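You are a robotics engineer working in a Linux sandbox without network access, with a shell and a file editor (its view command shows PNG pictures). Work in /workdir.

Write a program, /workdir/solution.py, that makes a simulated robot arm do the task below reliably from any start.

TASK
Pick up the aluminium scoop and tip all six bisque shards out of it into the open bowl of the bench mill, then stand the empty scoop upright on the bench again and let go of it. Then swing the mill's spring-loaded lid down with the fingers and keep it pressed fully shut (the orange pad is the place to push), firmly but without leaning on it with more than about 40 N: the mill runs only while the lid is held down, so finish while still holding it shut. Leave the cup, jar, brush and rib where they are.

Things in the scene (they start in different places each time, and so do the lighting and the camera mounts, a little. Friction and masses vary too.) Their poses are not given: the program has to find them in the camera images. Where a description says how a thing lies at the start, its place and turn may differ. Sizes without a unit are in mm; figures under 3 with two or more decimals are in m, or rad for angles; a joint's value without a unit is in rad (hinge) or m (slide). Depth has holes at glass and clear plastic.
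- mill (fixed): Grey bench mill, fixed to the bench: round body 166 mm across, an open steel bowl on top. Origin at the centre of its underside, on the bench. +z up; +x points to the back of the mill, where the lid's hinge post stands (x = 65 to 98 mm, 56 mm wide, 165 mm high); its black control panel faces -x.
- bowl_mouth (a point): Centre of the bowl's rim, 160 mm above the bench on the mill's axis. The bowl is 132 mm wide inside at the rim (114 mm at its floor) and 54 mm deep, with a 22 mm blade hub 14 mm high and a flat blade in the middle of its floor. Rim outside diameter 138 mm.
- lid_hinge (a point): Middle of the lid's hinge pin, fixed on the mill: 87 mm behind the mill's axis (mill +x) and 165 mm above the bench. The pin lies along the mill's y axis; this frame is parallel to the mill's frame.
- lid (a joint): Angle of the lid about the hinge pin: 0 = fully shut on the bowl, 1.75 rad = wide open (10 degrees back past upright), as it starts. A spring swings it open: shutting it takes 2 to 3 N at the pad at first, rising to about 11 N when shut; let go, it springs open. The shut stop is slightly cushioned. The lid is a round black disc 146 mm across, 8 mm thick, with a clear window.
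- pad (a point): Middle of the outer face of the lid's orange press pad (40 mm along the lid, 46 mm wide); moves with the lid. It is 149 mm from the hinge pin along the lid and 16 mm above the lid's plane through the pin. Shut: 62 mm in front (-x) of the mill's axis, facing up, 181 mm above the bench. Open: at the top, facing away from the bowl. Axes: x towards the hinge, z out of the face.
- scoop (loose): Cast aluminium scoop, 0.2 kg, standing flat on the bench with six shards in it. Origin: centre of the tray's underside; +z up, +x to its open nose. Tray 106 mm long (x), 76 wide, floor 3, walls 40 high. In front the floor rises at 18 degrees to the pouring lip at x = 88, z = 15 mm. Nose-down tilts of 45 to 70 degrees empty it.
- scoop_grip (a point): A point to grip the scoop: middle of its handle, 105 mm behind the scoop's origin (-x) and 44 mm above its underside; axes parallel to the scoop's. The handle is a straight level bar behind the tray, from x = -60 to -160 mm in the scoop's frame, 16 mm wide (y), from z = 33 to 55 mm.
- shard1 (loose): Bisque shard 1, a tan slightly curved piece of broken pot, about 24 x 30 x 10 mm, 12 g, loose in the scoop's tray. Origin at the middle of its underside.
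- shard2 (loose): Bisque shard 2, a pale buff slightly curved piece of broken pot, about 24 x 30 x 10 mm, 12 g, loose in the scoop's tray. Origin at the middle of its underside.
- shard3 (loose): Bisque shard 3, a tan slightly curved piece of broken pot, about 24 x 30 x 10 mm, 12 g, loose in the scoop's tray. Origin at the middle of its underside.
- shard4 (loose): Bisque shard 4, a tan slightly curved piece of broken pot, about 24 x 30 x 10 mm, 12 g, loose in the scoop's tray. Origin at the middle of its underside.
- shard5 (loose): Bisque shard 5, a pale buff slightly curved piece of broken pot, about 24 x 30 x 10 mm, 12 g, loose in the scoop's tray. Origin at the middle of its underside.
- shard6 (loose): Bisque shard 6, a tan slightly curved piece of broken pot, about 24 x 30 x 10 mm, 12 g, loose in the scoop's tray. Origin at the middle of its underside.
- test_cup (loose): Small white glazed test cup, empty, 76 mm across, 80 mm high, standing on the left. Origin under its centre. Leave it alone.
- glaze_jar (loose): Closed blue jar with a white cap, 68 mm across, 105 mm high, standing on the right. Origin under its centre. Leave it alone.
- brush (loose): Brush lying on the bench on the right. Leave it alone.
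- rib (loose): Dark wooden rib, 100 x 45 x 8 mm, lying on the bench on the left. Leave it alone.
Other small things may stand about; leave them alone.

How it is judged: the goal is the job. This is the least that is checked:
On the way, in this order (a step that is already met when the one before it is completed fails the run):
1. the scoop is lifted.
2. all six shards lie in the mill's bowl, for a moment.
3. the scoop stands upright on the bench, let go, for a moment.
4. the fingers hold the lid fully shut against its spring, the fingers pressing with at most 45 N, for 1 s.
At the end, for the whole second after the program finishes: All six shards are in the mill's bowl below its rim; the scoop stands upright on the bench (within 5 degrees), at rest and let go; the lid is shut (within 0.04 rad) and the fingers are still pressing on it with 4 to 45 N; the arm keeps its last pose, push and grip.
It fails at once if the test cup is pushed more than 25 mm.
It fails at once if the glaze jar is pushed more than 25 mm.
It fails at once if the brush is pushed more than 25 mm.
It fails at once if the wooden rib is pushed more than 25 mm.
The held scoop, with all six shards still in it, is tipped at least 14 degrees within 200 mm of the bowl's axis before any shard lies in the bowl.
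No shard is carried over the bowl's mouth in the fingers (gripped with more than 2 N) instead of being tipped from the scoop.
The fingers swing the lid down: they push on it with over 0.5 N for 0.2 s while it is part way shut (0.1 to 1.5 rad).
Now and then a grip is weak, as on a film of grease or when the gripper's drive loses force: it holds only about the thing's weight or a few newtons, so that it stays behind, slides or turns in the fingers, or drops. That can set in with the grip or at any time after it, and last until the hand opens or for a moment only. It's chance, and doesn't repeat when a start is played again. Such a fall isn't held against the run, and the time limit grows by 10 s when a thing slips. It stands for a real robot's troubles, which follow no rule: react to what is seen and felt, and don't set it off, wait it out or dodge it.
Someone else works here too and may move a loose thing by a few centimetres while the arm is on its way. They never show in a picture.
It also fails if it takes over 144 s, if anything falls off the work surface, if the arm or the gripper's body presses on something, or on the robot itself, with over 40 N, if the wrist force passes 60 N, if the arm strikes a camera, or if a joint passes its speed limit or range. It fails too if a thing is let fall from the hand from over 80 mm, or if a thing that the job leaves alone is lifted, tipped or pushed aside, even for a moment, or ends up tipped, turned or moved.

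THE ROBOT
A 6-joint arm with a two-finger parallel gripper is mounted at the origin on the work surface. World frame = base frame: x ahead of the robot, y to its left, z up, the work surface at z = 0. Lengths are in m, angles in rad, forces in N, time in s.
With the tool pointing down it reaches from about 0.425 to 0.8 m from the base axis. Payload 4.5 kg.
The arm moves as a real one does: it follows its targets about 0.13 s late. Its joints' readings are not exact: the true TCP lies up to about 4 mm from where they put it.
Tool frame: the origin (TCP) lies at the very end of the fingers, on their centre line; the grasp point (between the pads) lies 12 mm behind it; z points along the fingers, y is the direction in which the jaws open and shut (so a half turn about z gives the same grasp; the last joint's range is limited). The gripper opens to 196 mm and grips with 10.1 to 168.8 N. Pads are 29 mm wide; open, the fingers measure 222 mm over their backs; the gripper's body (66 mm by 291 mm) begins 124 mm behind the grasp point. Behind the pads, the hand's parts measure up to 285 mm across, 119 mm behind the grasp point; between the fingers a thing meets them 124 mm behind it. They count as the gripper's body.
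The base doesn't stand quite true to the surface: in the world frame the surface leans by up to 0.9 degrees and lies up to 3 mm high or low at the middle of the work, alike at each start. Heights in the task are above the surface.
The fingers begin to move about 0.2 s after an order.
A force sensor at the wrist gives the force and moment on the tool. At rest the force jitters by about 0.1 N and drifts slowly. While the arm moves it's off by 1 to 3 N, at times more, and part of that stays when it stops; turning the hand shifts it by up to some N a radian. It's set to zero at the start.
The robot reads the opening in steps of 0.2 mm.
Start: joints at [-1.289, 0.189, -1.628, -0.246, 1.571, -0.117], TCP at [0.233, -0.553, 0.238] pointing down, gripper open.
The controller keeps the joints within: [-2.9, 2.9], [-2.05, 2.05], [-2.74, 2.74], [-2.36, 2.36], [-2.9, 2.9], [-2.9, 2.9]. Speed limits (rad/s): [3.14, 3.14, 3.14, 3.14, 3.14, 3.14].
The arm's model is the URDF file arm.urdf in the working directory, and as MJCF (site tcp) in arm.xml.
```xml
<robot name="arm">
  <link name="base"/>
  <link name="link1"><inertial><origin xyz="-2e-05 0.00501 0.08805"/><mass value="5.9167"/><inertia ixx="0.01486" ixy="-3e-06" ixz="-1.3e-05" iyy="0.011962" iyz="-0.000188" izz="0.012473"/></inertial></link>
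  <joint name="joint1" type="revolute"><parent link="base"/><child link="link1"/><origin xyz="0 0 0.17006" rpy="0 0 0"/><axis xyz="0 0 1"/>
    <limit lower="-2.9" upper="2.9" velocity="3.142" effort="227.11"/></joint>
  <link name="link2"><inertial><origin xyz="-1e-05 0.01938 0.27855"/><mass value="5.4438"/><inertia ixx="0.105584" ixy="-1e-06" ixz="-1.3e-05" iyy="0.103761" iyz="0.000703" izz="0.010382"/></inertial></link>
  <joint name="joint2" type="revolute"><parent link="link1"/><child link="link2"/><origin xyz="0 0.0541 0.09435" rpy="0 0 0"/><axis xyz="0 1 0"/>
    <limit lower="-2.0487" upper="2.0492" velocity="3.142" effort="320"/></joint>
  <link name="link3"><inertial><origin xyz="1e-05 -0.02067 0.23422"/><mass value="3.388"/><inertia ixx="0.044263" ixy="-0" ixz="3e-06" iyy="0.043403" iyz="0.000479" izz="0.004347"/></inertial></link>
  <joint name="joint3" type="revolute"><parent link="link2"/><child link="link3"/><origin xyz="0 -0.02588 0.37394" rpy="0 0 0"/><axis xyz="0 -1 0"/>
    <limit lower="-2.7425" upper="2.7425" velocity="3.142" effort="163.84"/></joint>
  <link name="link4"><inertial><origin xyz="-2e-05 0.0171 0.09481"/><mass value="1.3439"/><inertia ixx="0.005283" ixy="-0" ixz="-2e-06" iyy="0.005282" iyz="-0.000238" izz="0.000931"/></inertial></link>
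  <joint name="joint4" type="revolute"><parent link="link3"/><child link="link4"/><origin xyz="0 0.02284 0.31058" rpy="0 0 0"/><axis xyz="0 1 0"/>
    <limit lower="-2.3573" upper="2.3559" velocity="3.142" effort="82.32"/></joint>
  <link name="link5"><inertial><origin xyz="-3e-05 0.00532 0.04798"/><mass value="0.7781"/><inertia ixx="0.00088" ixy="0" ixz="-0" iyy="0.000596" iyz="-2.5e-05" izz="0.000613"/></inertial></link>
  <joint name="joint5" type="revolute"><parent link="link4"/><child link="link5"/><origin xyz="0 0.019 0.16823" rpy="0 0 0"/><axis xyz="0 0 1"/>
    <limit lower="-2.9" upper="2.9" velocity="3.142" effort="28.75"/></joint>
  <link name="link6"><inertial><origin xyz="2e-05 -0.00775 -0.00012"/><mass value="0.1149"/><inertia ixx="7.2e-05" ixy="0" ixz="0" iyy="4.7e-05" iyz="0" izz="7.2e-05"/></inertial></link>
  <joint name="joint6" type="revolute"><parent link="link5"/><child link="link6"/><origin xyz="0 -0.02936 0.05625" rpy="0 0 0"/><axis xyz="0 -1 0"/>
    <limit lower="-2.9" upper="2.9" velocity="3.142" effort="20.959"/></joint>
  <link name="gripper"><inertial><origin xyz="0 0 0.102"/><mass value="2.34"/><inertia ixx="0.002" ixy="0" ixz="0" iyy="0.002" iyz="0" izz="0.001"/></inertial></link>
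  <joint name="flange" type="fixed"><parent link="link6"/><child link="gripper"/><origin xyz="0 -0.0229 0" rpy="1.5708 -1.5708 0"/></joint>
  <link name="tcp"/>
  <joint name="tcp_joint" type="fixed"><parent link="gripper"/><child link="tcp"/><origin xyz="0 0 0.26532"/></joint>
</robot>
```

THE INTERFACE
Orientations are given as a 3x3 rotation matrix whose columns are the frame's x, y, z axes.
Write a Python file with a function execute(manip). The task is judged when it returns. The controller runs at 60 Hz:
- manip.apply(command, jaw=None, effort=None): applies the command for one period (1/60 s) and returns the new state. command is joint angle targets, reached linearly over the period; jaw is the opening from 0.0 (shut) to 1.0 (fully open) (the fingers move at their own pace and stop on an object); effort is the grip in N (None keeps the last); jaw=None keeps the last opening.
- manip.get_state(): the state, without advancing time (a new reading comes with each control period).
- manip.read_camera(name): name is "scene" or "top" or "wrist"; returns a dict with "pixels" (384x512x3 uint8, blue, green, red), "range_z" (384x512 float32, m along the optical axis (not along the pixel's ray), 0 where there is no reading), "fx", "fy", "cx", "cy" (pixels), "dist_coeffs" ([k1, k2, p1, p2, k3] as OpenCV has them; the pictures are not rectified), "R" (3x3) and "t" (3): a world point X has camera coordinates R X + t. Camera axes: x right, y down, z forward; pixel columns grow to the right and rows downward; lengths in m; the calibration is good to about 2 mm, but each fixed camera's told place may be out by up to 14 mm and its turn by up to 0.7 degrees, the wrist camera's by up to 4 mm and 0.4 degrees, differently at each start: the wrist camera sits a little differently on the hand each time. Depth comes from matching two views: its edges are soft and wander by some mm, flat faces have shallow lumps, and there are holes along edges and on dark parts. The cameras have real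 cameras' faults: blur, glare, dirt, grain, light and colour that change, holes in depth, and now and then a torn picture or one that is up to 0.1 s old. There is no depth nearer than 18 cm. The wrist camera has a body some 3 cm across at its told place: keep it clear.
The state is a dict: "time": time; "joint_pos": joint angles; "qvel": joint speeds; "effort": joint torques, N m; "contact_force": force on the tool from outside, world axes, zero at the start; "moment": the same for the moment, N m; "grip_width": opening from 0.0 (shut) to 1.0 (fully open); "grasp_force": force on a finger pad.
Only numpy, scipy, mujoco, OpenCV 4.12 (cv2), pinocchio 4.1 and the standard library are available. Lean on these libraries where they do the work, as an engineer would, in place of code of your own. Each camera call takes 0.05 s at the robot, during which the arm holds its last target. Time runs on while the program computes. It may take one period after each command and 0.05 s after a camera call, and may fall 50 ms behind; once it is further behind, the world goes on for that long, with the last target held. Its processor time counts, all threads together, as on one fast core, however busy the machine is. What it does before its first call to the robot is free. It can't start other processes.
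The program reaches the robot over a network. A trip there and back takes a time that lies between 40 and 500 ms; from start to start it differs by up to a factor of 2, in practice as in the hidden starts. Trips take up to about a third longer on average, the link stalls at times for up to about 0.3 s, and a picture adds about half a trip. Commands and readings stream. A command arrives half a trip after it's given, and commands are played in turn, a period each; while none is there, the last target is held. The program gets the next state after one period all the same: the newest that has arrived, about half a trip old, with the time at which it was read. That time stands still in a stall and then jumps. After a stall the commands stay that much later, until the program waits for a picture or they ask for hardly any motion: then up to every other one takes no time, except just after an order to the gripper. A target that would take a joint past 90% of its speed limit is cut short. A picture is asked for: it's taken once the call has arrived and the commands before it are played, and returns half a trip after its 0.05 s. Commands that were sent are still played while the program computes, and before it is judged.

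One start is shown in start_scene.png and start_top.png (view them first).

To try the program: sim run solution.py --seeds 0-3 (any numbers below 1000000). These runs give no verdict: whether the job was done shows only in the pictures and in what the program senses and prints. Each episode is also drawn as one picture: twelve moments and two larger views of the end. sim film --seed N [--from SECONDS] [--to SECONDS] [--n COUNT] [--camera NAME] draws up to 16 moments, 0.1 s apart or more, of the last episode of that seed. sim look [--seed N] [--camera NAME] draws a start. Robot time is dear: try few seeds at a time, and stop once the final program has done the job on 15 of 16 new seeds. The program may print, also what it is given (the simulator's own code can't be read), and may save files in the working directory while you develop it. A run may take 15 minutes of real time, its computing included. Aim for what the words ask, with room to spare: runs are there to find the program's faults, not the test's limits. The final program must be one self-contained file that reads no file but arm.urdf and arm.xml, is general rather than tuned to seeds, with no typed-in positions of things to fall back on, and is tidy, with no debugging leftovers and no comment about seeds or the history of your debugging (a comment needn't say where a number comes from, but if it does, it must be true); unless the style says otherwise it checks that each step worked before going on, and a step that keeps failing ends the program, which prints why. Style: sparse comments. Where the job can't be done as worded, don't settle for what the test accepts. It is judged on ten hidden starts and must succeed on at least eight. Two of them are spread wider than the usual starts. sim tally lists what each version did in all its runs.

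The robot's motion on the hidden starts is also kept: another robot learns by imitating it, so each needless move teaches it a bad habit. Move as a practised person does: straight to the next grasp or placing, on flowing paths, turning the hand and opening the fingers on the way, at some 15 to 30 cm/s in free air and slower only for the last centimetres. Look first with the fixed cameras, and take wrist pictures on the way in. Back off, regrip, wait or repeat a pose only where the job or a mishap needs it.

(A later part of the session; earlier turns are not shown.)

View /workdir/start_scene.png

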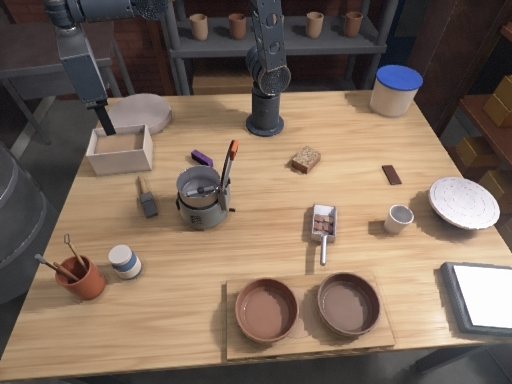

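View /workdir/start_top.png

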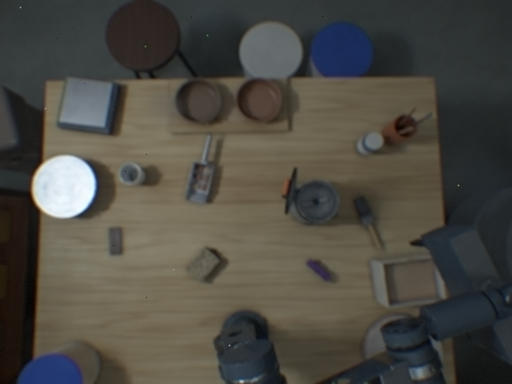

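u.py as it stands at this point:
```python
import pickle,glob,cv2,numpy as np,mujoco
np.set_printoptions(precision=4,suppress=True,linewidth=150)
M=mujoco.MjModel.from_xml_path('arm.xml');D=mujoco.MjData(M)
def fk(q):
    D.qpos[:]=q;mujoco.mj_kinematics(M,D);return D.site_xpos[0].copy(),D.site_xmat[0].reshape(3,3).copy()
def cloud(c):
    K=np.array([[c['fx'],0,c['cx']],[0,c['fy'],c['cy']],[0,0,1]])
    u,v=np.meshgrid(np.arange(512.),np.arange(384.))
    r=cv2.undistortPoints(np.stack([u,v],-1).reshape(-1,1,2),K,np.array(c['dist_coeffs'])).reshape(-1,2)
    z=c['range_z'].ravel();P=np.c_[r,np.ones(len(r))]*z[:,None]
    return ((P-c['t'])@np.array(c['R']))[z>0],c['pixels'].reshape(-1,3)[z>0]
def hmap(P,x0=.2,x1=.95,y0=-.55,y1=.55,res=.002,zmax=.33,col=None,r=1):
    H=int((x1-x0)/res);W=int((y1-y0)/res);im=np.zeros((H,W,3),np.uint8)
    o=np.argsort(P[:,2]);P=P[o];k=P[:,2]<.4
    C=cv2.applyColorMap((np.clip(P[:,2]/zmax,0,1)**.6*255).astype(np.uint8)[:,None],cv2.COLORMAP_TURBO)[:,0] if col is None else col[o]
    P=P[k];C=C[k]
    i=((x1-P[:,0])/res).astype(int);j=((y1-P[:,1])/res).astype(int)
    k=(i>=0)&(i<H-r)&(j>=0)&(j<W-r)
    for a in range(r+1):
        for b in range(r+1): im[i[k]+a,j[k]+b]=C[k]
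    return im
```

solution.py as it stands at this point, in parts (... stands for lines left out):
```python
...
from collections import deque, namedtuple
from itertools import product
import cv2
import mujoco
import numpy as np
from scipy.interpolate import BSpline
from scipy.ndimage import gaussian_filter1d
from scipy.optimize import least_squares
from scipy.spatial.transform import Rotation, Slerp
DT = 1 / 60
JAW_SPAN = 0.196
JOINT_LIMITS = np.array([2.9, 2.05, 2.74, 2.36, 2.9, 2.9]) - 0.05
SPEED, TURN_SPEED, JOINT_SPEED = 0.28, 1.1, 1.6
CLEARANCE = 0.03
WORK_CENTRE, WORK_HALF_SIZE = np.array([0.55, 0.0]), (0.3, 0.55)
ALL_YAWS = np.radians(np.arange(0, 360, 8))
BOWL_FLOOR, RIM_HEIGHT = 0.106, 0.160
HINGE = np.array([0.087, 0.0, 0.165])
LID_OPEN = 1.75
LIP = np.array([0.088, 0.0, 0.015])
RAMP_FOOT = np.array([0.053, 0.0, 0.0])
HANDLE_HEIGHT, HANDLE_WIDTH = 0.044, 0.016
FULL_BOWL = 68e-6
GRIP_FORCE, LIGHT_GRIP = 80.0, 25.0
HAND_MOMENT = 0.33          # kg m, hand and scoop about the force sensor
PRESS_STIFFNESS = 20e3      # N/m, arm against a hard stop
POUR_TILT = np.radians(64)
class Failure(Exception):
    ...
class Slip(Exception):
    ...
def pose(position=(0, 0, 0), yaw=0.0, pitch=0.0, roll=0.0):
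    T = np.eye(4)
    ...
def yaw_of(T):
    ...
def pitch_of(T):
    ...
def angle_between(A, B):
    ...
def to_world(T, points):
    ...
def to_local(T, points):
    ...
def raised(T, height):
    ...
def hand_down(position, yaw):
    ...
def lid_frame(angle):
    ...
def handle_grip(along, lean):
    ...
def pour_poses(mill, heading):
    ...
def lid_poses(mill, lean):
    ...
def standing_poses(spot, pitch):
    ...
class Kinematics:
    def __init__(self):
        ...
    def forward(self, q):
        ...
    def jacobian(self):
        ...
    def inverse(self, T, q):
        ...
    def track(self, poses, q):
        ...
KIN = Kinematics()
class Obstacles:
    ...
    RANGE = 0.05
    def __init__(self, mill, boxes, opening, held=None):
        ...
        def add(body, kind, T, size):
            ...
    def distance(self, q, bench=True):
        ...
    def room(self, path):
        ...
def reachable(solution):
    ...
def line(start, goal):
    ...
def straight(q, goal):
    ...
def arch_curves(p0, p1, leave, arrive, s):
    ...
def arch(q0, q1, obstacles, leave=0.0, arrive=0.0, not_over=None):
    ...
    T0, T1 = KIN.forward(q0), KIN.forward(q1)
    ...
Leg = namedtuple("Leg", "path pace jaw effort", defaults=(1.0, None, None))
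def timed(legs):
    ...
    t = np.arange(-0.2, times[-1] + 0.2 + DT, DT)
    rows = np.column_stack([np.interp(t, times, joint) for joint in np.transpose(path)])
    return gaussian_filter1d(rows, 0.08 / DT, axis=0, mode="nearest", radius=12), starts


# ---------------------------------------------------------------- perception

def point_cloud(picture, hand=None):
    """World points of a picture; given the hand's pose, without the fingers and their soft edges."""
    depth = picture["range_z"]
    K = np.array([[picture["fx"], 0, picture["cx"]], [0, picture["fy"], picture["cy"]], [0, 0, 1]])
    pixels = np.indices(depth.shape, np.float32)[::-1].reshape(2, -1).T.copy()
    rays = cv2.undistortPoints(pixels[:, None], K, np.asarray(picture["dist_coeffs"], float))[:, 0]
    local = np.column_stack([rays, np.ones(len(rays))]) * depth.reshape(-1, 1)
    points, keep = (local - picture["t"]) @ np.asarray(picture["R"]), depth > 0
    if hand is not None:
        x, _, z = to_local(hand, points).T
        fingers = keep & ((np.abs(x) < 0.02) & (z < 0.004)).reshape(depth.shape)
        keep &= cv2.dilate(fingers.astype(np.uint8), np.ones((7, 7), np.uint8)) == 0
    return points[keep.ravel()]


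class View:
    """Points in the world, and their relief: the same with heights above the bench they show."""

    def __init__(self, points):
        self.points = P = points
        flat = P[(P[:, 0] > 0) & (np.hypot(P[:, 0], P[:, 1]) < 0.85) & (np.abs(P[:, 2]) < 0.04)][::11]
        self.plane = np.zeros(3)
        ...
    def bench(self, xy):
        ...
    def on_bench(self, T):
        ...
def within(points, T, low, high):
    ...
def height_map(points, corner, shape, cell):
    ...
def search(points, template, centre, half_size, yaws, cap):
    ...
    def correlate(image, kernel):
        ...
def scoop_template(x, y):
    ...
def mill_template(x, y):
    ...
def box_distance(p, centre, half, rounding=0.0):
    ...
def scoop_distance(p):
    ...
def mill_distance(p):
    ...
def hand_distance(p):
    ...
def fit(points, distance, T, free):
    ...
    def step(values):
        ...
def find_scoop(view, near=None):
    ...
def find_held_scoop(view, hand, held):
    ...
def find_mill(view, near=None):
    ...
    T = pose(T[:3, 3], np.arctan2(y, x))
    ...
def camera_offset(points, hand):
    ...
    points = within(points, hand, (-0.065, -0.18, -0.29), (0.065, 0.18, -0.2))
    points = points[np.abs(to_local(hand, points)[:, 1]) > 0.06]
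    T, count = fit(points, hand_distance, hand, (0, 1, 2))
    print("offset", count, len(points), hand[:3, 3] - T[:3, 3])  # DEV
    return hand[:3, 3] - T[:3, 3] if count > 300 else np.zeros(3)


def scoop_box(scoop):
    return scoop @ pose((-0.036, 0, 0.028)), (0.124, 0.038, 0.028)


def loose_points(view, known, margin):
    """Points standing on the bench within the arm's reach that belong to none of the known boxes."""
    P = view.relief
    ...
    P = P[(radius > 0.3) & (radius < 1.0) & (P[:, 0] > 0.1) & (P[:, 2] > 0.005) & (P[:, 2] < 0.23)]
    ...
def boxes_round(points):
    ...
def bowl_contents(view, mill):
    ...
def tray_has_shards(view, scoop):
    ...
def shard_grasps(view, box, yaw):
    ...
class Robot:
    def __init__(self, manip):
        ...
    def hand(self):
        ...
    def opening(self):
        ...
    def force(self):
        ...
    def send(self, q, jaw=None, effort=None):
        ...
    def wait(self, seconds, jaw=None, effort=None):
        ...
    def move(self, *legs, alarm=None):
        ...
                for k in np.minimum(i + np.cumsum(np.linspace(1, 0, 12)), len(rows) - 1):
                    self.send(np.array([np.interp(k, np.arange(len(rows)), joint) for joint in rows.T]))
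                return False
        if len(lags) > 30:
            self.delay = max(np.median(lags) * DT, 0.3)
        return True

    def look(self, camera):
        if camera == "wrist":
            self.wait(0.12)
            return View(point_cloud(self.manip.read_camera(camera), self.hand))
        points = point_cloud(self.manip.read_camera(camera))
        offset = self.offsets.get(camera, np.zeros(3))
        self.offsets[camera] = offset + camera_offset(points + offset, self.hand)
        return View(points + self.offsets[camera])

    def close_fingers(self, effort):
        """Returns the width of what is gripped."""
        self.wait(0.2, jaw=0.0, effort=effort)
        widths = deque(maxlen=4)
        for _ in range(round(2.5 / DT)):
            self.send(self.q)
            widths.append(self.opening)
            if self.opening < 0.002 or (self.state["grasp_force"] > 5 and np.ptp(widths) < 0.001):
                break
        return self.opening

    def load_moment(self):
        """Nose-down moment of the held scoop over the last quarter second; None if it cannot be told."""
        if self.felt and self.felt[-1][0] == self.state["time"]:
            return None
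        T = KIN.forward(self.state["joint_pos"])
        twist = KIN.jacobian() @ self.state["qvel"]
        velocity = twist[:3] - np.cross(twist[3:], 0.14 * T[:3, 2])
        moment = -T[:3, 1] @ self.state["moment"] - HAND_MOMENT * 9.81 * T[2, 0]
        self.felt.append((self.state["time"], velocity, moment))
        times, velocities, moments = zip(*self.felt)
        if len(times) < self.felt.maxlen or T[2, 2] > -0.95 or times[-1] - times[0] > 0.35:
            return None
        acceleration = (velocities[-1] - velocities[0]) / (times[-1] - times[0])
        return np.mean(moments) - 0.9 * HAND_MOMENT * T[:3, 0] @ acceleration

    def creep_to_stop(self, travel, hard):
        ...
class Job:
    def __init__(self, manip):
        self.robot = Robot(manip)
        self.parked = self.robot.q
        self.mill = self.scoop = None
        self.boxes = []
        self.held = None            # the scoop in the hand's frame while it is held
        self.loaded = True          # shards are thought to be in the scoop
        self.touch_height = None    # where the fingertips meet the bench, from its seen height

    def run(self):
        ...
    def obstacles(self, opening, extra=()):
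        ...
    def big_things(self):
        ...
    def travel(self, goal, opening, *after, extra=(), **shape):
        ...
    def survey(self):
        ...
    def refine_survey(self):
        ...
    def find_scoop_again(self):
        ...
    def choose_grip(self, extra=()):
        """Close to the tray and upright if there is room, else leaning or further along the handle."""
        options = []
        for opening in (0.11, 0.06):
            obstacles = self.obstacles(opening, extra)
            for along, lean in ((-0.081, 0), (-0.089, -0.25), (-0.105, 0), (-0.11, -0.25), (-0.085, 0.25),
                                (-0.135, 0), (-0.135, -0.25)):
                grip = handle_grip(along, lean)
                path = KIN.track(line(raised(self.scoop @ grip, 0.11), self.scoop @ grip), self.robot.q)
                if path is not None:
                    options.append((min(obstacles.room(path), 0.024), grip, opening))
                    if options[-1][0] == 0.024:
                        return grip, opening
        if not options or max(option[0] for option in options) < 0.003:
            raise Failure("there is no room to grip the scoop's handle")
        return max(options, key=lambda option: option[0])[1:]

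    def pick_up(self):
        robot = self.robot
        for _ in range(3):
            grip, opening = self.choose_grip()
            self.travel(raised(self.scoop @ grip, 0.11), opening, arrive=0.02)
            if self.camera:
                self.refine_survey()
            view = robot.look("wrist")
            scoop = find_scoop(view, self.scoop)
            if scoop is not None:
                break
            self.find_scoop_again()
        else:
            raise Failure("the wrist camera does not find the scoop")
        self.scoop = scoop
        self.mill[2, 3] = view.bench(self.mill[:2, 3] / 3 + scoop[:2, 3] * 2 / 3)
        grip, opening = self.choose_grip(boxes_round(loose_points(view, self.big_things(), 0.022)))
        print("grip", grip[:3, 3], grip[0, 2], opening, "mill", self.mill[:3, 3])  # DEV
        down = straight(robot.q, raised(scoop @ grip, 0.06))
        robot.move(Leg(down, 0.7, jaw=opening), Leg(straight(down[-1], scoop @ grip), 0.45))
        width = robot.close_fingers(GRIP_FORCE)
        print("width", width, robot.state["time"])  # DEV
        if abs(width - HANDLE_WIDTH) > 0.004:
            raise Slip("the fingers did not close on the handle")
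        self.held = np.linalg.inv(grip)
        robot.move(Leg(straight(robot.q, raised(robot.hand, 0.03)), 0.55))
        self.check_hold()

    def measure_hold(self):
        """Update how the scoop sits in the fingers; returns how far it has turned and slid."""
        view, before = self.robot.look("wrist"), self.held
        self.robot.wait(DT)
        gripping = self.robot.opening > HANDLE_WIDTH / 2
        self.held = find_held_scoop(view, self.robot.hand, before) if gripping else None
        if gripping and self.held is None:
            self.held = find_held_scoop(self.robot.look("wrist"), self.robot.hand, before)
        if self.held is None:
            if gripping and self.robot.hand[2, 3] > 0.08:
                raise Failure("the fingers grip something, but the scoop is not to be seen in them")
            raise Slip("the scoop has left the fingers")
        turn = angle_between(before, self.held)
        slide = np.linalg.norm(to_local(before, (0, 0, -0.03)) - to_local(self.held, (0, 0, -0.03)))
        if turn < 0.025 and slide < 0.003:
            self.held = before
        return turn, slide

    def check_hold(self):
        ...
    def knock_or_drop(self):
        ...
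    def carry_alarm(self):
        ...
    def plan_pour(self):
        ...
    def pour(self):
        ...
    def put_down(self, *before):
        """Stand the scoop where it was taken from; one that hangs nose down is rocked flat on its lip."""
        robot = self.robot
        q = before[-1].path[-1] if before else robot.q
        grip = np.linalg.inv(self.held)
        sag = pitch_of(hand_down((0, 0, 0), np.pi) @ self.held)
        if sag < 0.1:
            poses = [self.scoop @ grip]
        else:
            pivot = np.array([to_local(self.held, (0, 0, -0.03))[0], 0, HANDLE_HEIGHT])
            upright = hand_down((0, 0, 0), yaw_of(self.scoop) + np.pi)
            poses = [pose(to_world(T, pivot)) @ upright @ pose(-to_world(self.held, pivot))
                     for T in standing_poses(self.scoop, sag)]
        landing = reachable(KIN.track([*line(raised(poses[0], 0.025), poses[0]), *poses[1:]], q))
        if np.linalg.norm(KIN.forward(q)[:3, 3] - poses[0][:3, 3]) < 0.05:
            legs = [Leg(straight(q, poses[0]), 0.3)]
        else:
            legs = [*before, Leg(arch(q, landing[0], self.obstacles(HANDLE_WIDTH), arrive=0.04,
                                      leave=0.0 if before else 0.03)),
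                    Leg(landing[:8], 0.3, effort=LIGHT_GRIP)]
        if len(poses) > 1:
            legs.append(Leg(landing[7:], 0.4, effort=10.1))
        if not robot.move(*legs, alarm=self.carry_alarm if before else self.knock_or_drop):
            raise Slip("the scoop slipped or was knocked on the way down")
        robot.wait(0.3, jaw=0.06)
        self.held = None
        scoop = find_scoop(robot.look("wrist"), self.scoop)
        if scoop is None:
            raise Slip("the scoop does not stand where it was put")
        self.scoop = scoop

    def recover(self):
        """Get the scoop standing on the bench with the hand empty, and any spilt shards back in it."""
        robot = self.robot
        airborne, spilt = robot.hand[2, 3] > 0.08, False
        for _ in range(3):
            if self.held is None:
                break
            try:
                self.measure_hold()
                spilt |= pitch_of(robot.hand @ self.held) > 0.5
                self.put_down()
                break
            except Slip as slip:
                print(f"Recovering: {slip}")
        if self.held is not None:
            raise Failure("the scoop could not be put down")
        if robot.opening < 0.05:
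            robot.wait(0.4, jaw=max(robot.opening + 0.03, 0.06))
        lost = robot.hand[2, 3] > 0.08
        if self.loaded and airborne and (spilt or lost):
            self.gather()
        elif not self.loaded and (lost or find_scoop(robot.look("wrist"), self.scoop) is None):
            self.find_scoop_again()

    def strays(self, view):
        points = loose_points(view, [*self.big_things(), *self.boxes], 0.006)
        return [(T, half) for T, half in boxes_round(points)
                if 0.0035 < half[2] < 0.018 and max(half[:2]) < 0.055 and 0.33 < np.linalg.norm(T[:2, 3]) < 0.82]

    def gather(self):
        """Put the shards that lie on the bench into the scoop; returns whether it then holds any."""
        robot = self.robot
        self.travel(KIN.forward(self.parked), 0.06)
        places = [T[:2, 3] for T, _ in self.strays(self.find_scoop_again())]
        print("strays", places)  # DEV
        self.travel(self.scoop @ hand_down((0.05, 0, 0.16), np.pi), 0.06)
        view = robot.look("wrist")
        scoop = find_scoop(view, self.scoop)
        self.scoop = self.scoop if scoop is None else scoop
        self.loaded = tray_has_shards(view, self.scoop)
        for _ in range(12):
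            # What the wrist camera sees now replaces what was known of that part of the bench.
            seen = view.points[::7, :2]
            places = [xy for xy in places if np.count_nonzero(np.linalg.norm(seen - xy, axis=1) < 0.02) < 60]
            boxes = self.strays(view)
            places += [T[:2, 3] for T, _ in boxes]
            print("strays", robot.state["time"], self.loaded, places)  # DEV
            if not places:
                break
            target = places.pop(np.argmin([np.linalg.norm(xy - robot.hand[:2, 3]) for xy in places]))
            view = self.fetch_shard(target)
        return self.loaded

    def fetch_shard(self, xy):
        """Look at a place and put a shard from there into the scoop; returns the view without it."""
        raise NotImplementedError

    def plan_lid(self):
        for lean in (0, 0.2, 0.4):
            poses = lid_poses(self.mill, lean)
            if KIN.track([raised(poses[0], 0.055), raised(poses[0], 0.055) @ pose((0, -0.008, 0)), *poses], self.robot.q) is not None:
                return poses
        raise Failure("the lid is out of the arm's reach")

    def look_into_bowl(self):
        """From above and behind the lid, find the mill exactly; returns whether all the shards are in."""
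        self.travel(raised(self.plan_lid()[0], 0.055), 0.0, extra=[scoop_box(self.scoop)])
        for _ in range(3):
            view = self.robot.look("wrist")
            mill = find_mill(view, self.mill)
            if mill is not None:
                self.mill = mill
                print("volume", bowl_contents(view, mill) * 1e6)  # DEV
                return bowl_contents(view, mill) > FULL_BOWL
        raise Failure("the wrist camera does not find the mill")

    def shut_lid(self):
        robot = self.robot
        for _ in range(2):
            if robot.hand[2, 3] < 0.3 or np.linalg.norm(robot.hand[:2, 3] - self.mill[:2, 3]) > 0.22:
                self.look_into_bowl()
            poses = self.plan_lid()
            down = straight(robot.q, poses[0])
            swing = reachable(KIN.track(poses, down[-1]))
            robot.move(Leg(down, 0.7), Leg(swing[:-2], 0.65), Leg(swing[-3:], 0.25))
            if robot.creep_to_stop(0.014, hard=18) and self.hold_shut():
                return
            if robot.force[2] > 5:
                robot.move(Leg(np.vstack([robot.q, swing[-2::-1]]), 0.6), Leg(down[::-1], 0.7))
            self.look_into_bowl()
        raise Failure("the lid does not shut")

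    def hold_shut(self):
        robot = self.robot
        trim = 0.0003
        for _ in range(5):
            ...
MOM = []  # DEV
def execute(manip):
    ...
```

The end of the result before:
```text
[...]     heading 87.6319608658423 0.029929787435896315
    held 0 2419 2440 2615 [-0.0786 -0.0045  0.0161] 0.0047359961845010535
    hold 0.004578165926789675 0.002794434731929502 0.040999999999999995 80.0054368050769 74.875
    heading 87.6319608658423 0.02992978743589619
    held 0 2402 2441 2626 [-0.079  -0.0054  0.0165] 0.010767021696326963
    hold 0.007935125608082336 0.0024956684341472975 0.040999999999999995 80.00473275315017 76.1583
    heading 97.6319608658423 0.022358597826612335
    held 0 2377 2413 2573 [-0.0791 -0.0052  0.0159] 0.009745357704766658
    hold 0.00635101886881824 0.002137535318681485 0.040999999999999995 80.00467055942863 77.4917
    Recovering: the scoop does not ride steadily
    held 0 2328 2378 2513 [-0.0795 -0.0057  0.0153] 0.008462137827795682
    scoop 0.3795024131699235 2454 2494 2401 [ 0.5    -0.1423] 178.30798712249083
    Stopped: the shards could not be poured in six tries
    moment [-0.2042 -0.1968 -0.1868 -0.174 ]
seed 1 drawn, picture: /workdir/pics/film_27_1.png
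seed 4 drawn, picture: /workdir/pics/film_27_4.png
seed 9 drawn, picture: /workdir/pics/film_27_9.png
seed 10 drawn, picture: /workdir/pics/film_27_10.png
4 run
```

```bash
cd /workdir; python3 - <<'E'
s=open('solution.py').read()
def rep(a,b):
    global s
    assert s.count(a)==1,(s.count(a),a)
    s=s.replace(a,b)
def between(a,b,new):
    global s
    i=s.index(a);j=s.index(b,i);s=s[:i]+new+s[j:]
rep('moment = -T[:3, 1] @ self.state["moment"] - HAND_MOMENT * 9.81 * T[2, 0]','moment = -T[:3, 1] @ self.state["moment"] - HAND_MOMENT * 9.81 * T[2, 0]')
between("def point_cloud","class View",'''def point_cloud(picture):
    """The world point of every pixel, and which pixels have one."""
    depth = picture["range_z"]
    K = np.array([[picture["fx"], 0, picture["cx"]], [0, picture["fy"], picture["cy"]], [0, 0, 1]])
    pixels = np.indices(depth.shape, np.float32)[::-1].reshape(2, -1).T.copy()
    rays = cv2.undistortPoints(pixels[:, None], K, np.asarray(picture["dist_coeffs"], float))[:, 0]
    local = np.column_stack([rays, np.ones(len(rays))]) * depth.reshape(-1, 1)
    return ((local - picture["t"]) @ np.asarray(picture["R"])).reshape(*depth.shape, 3), depth > 0


''')
rep('''def scoop_box(scoop):''','''def wrist_offset(points, opening):
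    """Shift that brings the wrist camera's points, given in the hand's frame, onto the open fingers."""
    def distance(p):
        mirrored = np.column_stack([p[:, 0], np.abs(p[:, 1]), p[:, 2]])
        return box_distance(mirrored, (0, opening / 2 + 0.0065, -0.05), (0.0145, 0.0065, 0.05))

    points = points[(distance(points) < 0.008) & (points[:, 2] > -0.04) & (points[:, 2] < -0.008)]
    T, count = fit(points, distance, np.eye(4), (0, 1))
    print("wrist offset", count, len(points), -T[:3, 3])  # DEV
    return -T[:3, 3] if count > 300 and np.linalg.norm(T[:3, 3]) < 0.007 else np.zeros(3)


def scoop_box(scoop):''')
between("    def look(self, camera):","    def close_fingers",'''    def look(self, camera):
        """A fixed camera's view, its place corrected by where it shows the gripper."""
        points, valid = point_cloud(self.manip.read_camera(camera))
        offset = self.offsets.get(camera, np.zeros(3))
        self.offsets[camera] = offset + camera_offset(points[valid] + offset, self.hand)
        return View(points[valid] + self.offsets[camera])

    def look_with_wrist(self):
        """The wrist camera's view without the fingers, its place corrected by where it first shows them."""
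        self.wait(0.12)
        points, valid = point_cloud(self.manip.read_camera("wrist"))
        points = to_local(self.hand, points)
        if "wrist" not in self.offsets:
            self.wait(DT)
            self.offsets["wrist"] = wrist_offset(points[valid], self.opening)
        points += self.offsets["wrist"]
        fingers = valid & (np.abs(points[..., 0]) < 0.02) & (points[..., 2] < 0.004)
        valid &= cv2.dilate(fingers.astype(np.uint8), np.ones((7, 7), np.uint8)) == 0
        return View(to_world(self.hand, points[valid]))

''')
s=s.replace('look("wrist")','look_with_wrist()')
rep("((-0.081, 0), (-0.089, -0.25), (-0.105, 0), (-0.11, -0.25), (-0.085, 0.25),","((-0.084, 0), (-0.105, 0), (-0.092, -0.25), (-0.11, -0.25), (-0.088, 0.25),")
rep("if abs(width - HANDLE_WIDTH) > 0.004:","if not 0.012 < width < 0.023:")
rep("        self.held = np.linalg.inv(grip)\n","        self.grip, self.held = grip, np.linalg.inv(grip)\n")
rep("        self.held = None            # the scoop","        self.grip = None            # the hand in the scoop's frame as it was gripped\n        self.held = None            # the scoop")
rep("""        grip = np.linalg.inv(self.held)
        sag = pitch_of(hand_down((0, 0, 0), np.pi) @ self.held)""","""        sag = pitch_of(self.grip @ self.held)""")
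rep("poses = [self.scoop @ grip]","poses = [self.scoop @ np.linalg.inv(self.held)]")
rep("upright = hand_down((0, 0, 0), yaw_of(self.scoop) + np.pi)","upright = self.scoop @ self.grip\n            upright[:3, 3] = 0")
rep("legs = [Leg(straight(q, poses[0]), 0.3)]","legs = [Leg(straight(q, poses[0]), 0.3, effort=LIGHT_GRIP)]")
rep("        if robot.opening < 0.05:\n",'        if robot.opening < 0.05 or robot.state["grasp_force"] > 2:\n')
between("    def strays(self","    def plan_lid",'''    def strays(self, view):
        """Boxes round the low, small things that lie where nothing stood at the start."""
        return [(T, half) for T, half in boxes_round(loose_points(view, self.big_things(), 0.006))
                if 0.003 < half[2] < 0.018 and max(half[:2]) < 0.055 and np.linalg.norm(T[:2, 3]) < 0.82
                and all(box_distance(to_local(B, T[None, :3, 3]), 0, size)[0] > 0.012 for B, size in self.boxes)]

    def gather(self):
        """Put the shards that lie on the bench into the scoop; returns whether it then holds any."""
        robot = self.robot
        self.travel(KIN.forward(self.parked), 0.06)
        places = [T[:2, 3] for T, _ in self.strays(self.find_scoop_again())]
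        self.travel(self.scoop @ hand_down((0.02, 0, 0.16), np.pi), 0.06)
        view = robot.look_with_wrist()
        scoop = find_scoop(view, self.scoop)
        self.scoop = self.scoop if scoop is None else scoop
        self.loaded = tray_has_shards(view, self.scoop)
        print("strays", self.loaded, places)  # DEV
        for attempt in range(11):
            if not places:
                return self.loaded
            xy = places.pop(np.argmin([np.linalg.norm(place - robot.hand[:2, 3]) for place in places]))
            above = hand_down((*xy, 0.1), np.arctan2(xy[1], xy[0]))
            above = raised(above, 0.1 * (self.obstacles(0.06).distance(reachable(KIN.inverse(above, robot.q))) < 0.02))
            self.travel(above, 0.06, extra=[scoop_box(self.scoop)], leave=0.02)
            view = robot.look_with_wrist()
            heaps = sorted(self.strays(view), key=lambda box: np.linalg.norm(box[0][:2, 3] - xy))
            seen = view.points[::7, :2]
            places = [place for place in places if np.count_nonzero(np.linalg.norm(seen - place, axis=1) < 0.02) < 100]
            if heaps and np.linalg.norm(heaps[0][0][:2, 3] - xy) < 0.05:
                if self.fetch_shard(view, heaps[0], attempt) and max(heaps[0][1][:2]) < 0.023:
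                    heaps.pop(0)
            places += [T[:2, 3] for T, _ in heaps]
            print("strays", robot.state["time"], places)  # DEV
        raise Failure("the spilt shards could not all be picked up")

    def fetch_shard(self, view, heap, number):
        """Pinch a shard and lay it in the scoop's tray; returns whether that worked."""
        robot, tray = self.robot, [scoop_box(self.scoop)]
        for grasp, opening in shard_grasps(view, heap, np.arctan2(heap[0][1, 3], heap[0][0, 3])):
            path = KIN.track(line(raised(grasp, 0.06), grasp), robot.q)
            if path is not None and self.obstacles(opening, tray).room(path) > 0.003:
                break
        else:
            raise Failure("a spilt shard lies where the fingers cannot get at it")
        down = straight(path[0], raised(grasp, self.touch_height + 0.0015 if self.touch_height is not None else 0.006))
        robot.move(Leg(arch(robot.q, path[0], self.obstacles(opening, tray)), 0.8, jaw=opening), Leg(down, 0.4))
        if self.touch_height is None:
            robot.creep_to_stop(0.012, hard=5)
            self.touch_height = robot.hand[2, 3] - grasp[2, 3] + 0.001
            robot.move(Leg(straight(robot.q, raised(grasp, self.touch_height + 0.0015))))
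        width = robot.close_fingers(LIGHT_GRIP)
        print("shard", width, opening, self.touch_height)  # DEV
        if width < 0.005:
            robot.wait(0.3, jaw=opening)
            return False
        drop = pose(to_world(self.scoop, ((-0.022, 0.004, 0.026)[number % 3], 0, 0.046)))
        drop[:3, :3] = robot.hand[:3, :3]
        up = straight(robot.q, raised(robot.hand, 0.06))
        carry = arch(up[-1], reachable(KIN.inverse(raised(drop, 0.04), robot.q)), self.obstacles(width, tray),
                     leave=0.02, arrive=0.02, not_over=self.mill)
        robot.move(Leg(up, 0.7), Leg(carry), Leg(straight(carry[-1], drop), 0.5))
        kept = robot.opening > 0.005
        robot.wait(0.4, jaw=width + 0.012)
        self.loaded |= kept
        return kept

''')
open('solution.py','w').write(s)
E
cat > t8.py <<'E'
from u import *
import solution as S
from solution import Robot,KIN
class Fk:
    def get_state(s):return {'joint_pos':np.zeros(6)}
for f in sorted(glob.glob('d/run*'))[1:9]:
  L,P=pickle.load(open(f,'rb'));r=Robot(Fk());m=[]
  for _,_,s in L[P[3][1]:]:
    if s['grasp_force']<30:break
    r.state=s;v=r.load_moment()
    if v is not None:m.append(v)
  print(np.percentile(m,[0,5,50,95,100]))
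  n,i,c=P[2];h=KIN.forward(L[i-1][0]);p,v=S.point_cloud(c);S.wrist_offset(S.to_local(h,p)[v],L[i+1][2]['grip_width']*.196)
for f in sorted(glob.glob('d/run*'))[9:]:
  L,P=pickle.load(open(f,'rb'));print(f)
  n,i,c=P[2];h=KIN.forward(L[i-1][0]);p,v=S.point_cloud(c);S.wrist_offset(S.to_local(h,p)[v],L[i+1][2]['grip_width']*.196)
E
python3 t8.py
```

```text
[-0.2063 -0.2006 -0.1438 -0.1003  0.2423]
wrist offset 1081 1091 [-0.0002  0.0001 -0.    ]
[-0.2363 -0.225  -0.1533 -0.1005  0.1432]
wrist offset 1224 1235 [ 0.0029 -0.0006 -0.    ]
[-0.188  -0.1776 -0.1307 -0.0822  0.1118]
wrist offset 1099 1110 [ 0.0007 -0.0009 -0.    ]
[-0.2228 -0.2151 -0.1628 -0.1298 -0.024 ]
wrist offset 1035 1041 [-0.0029 -0.0009 -0.    ]
[-0.2086 -0.199  -0.1445 -0.0366  0.4   ]
wrist offset 1097 1102 [-0.0001  0.     -0.    ]
[-0.2132 -0.1992 -0.1467 -0.035   1.3199]
wrist offset 1144 1154 [ 0.0006  0.0002 -0.    ]
[-0.2263 -0.1971 -0.1365 -0.1162  0.0997]
wrist offset 1120 1135 [ 0.0007  0.0009 -0.    ]
[-0.2121 -0.2054 -0.1485 -0.0987  0.1354]
wrist offset 1224 1231 [ 0.0012  0.0012 -0.    ]
d/run_1799223052042756415.pkl
wrist offset 939 947 [ 0.0021  0.0029 -0.    ]
d/run_1799223052045529700.pkl
wrist offset 1281 1291 [ 0.0004 -0.0015 -0.    ]
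d/run_1799223052045642176.pkl
wrist offset 1294 1304 [ 0.0026  0.0028 -0.    ]
d/run_1799223052047919113.pkl
wrist offset 1182 1188 [-0.0001  0.0001 -0.    ]
```

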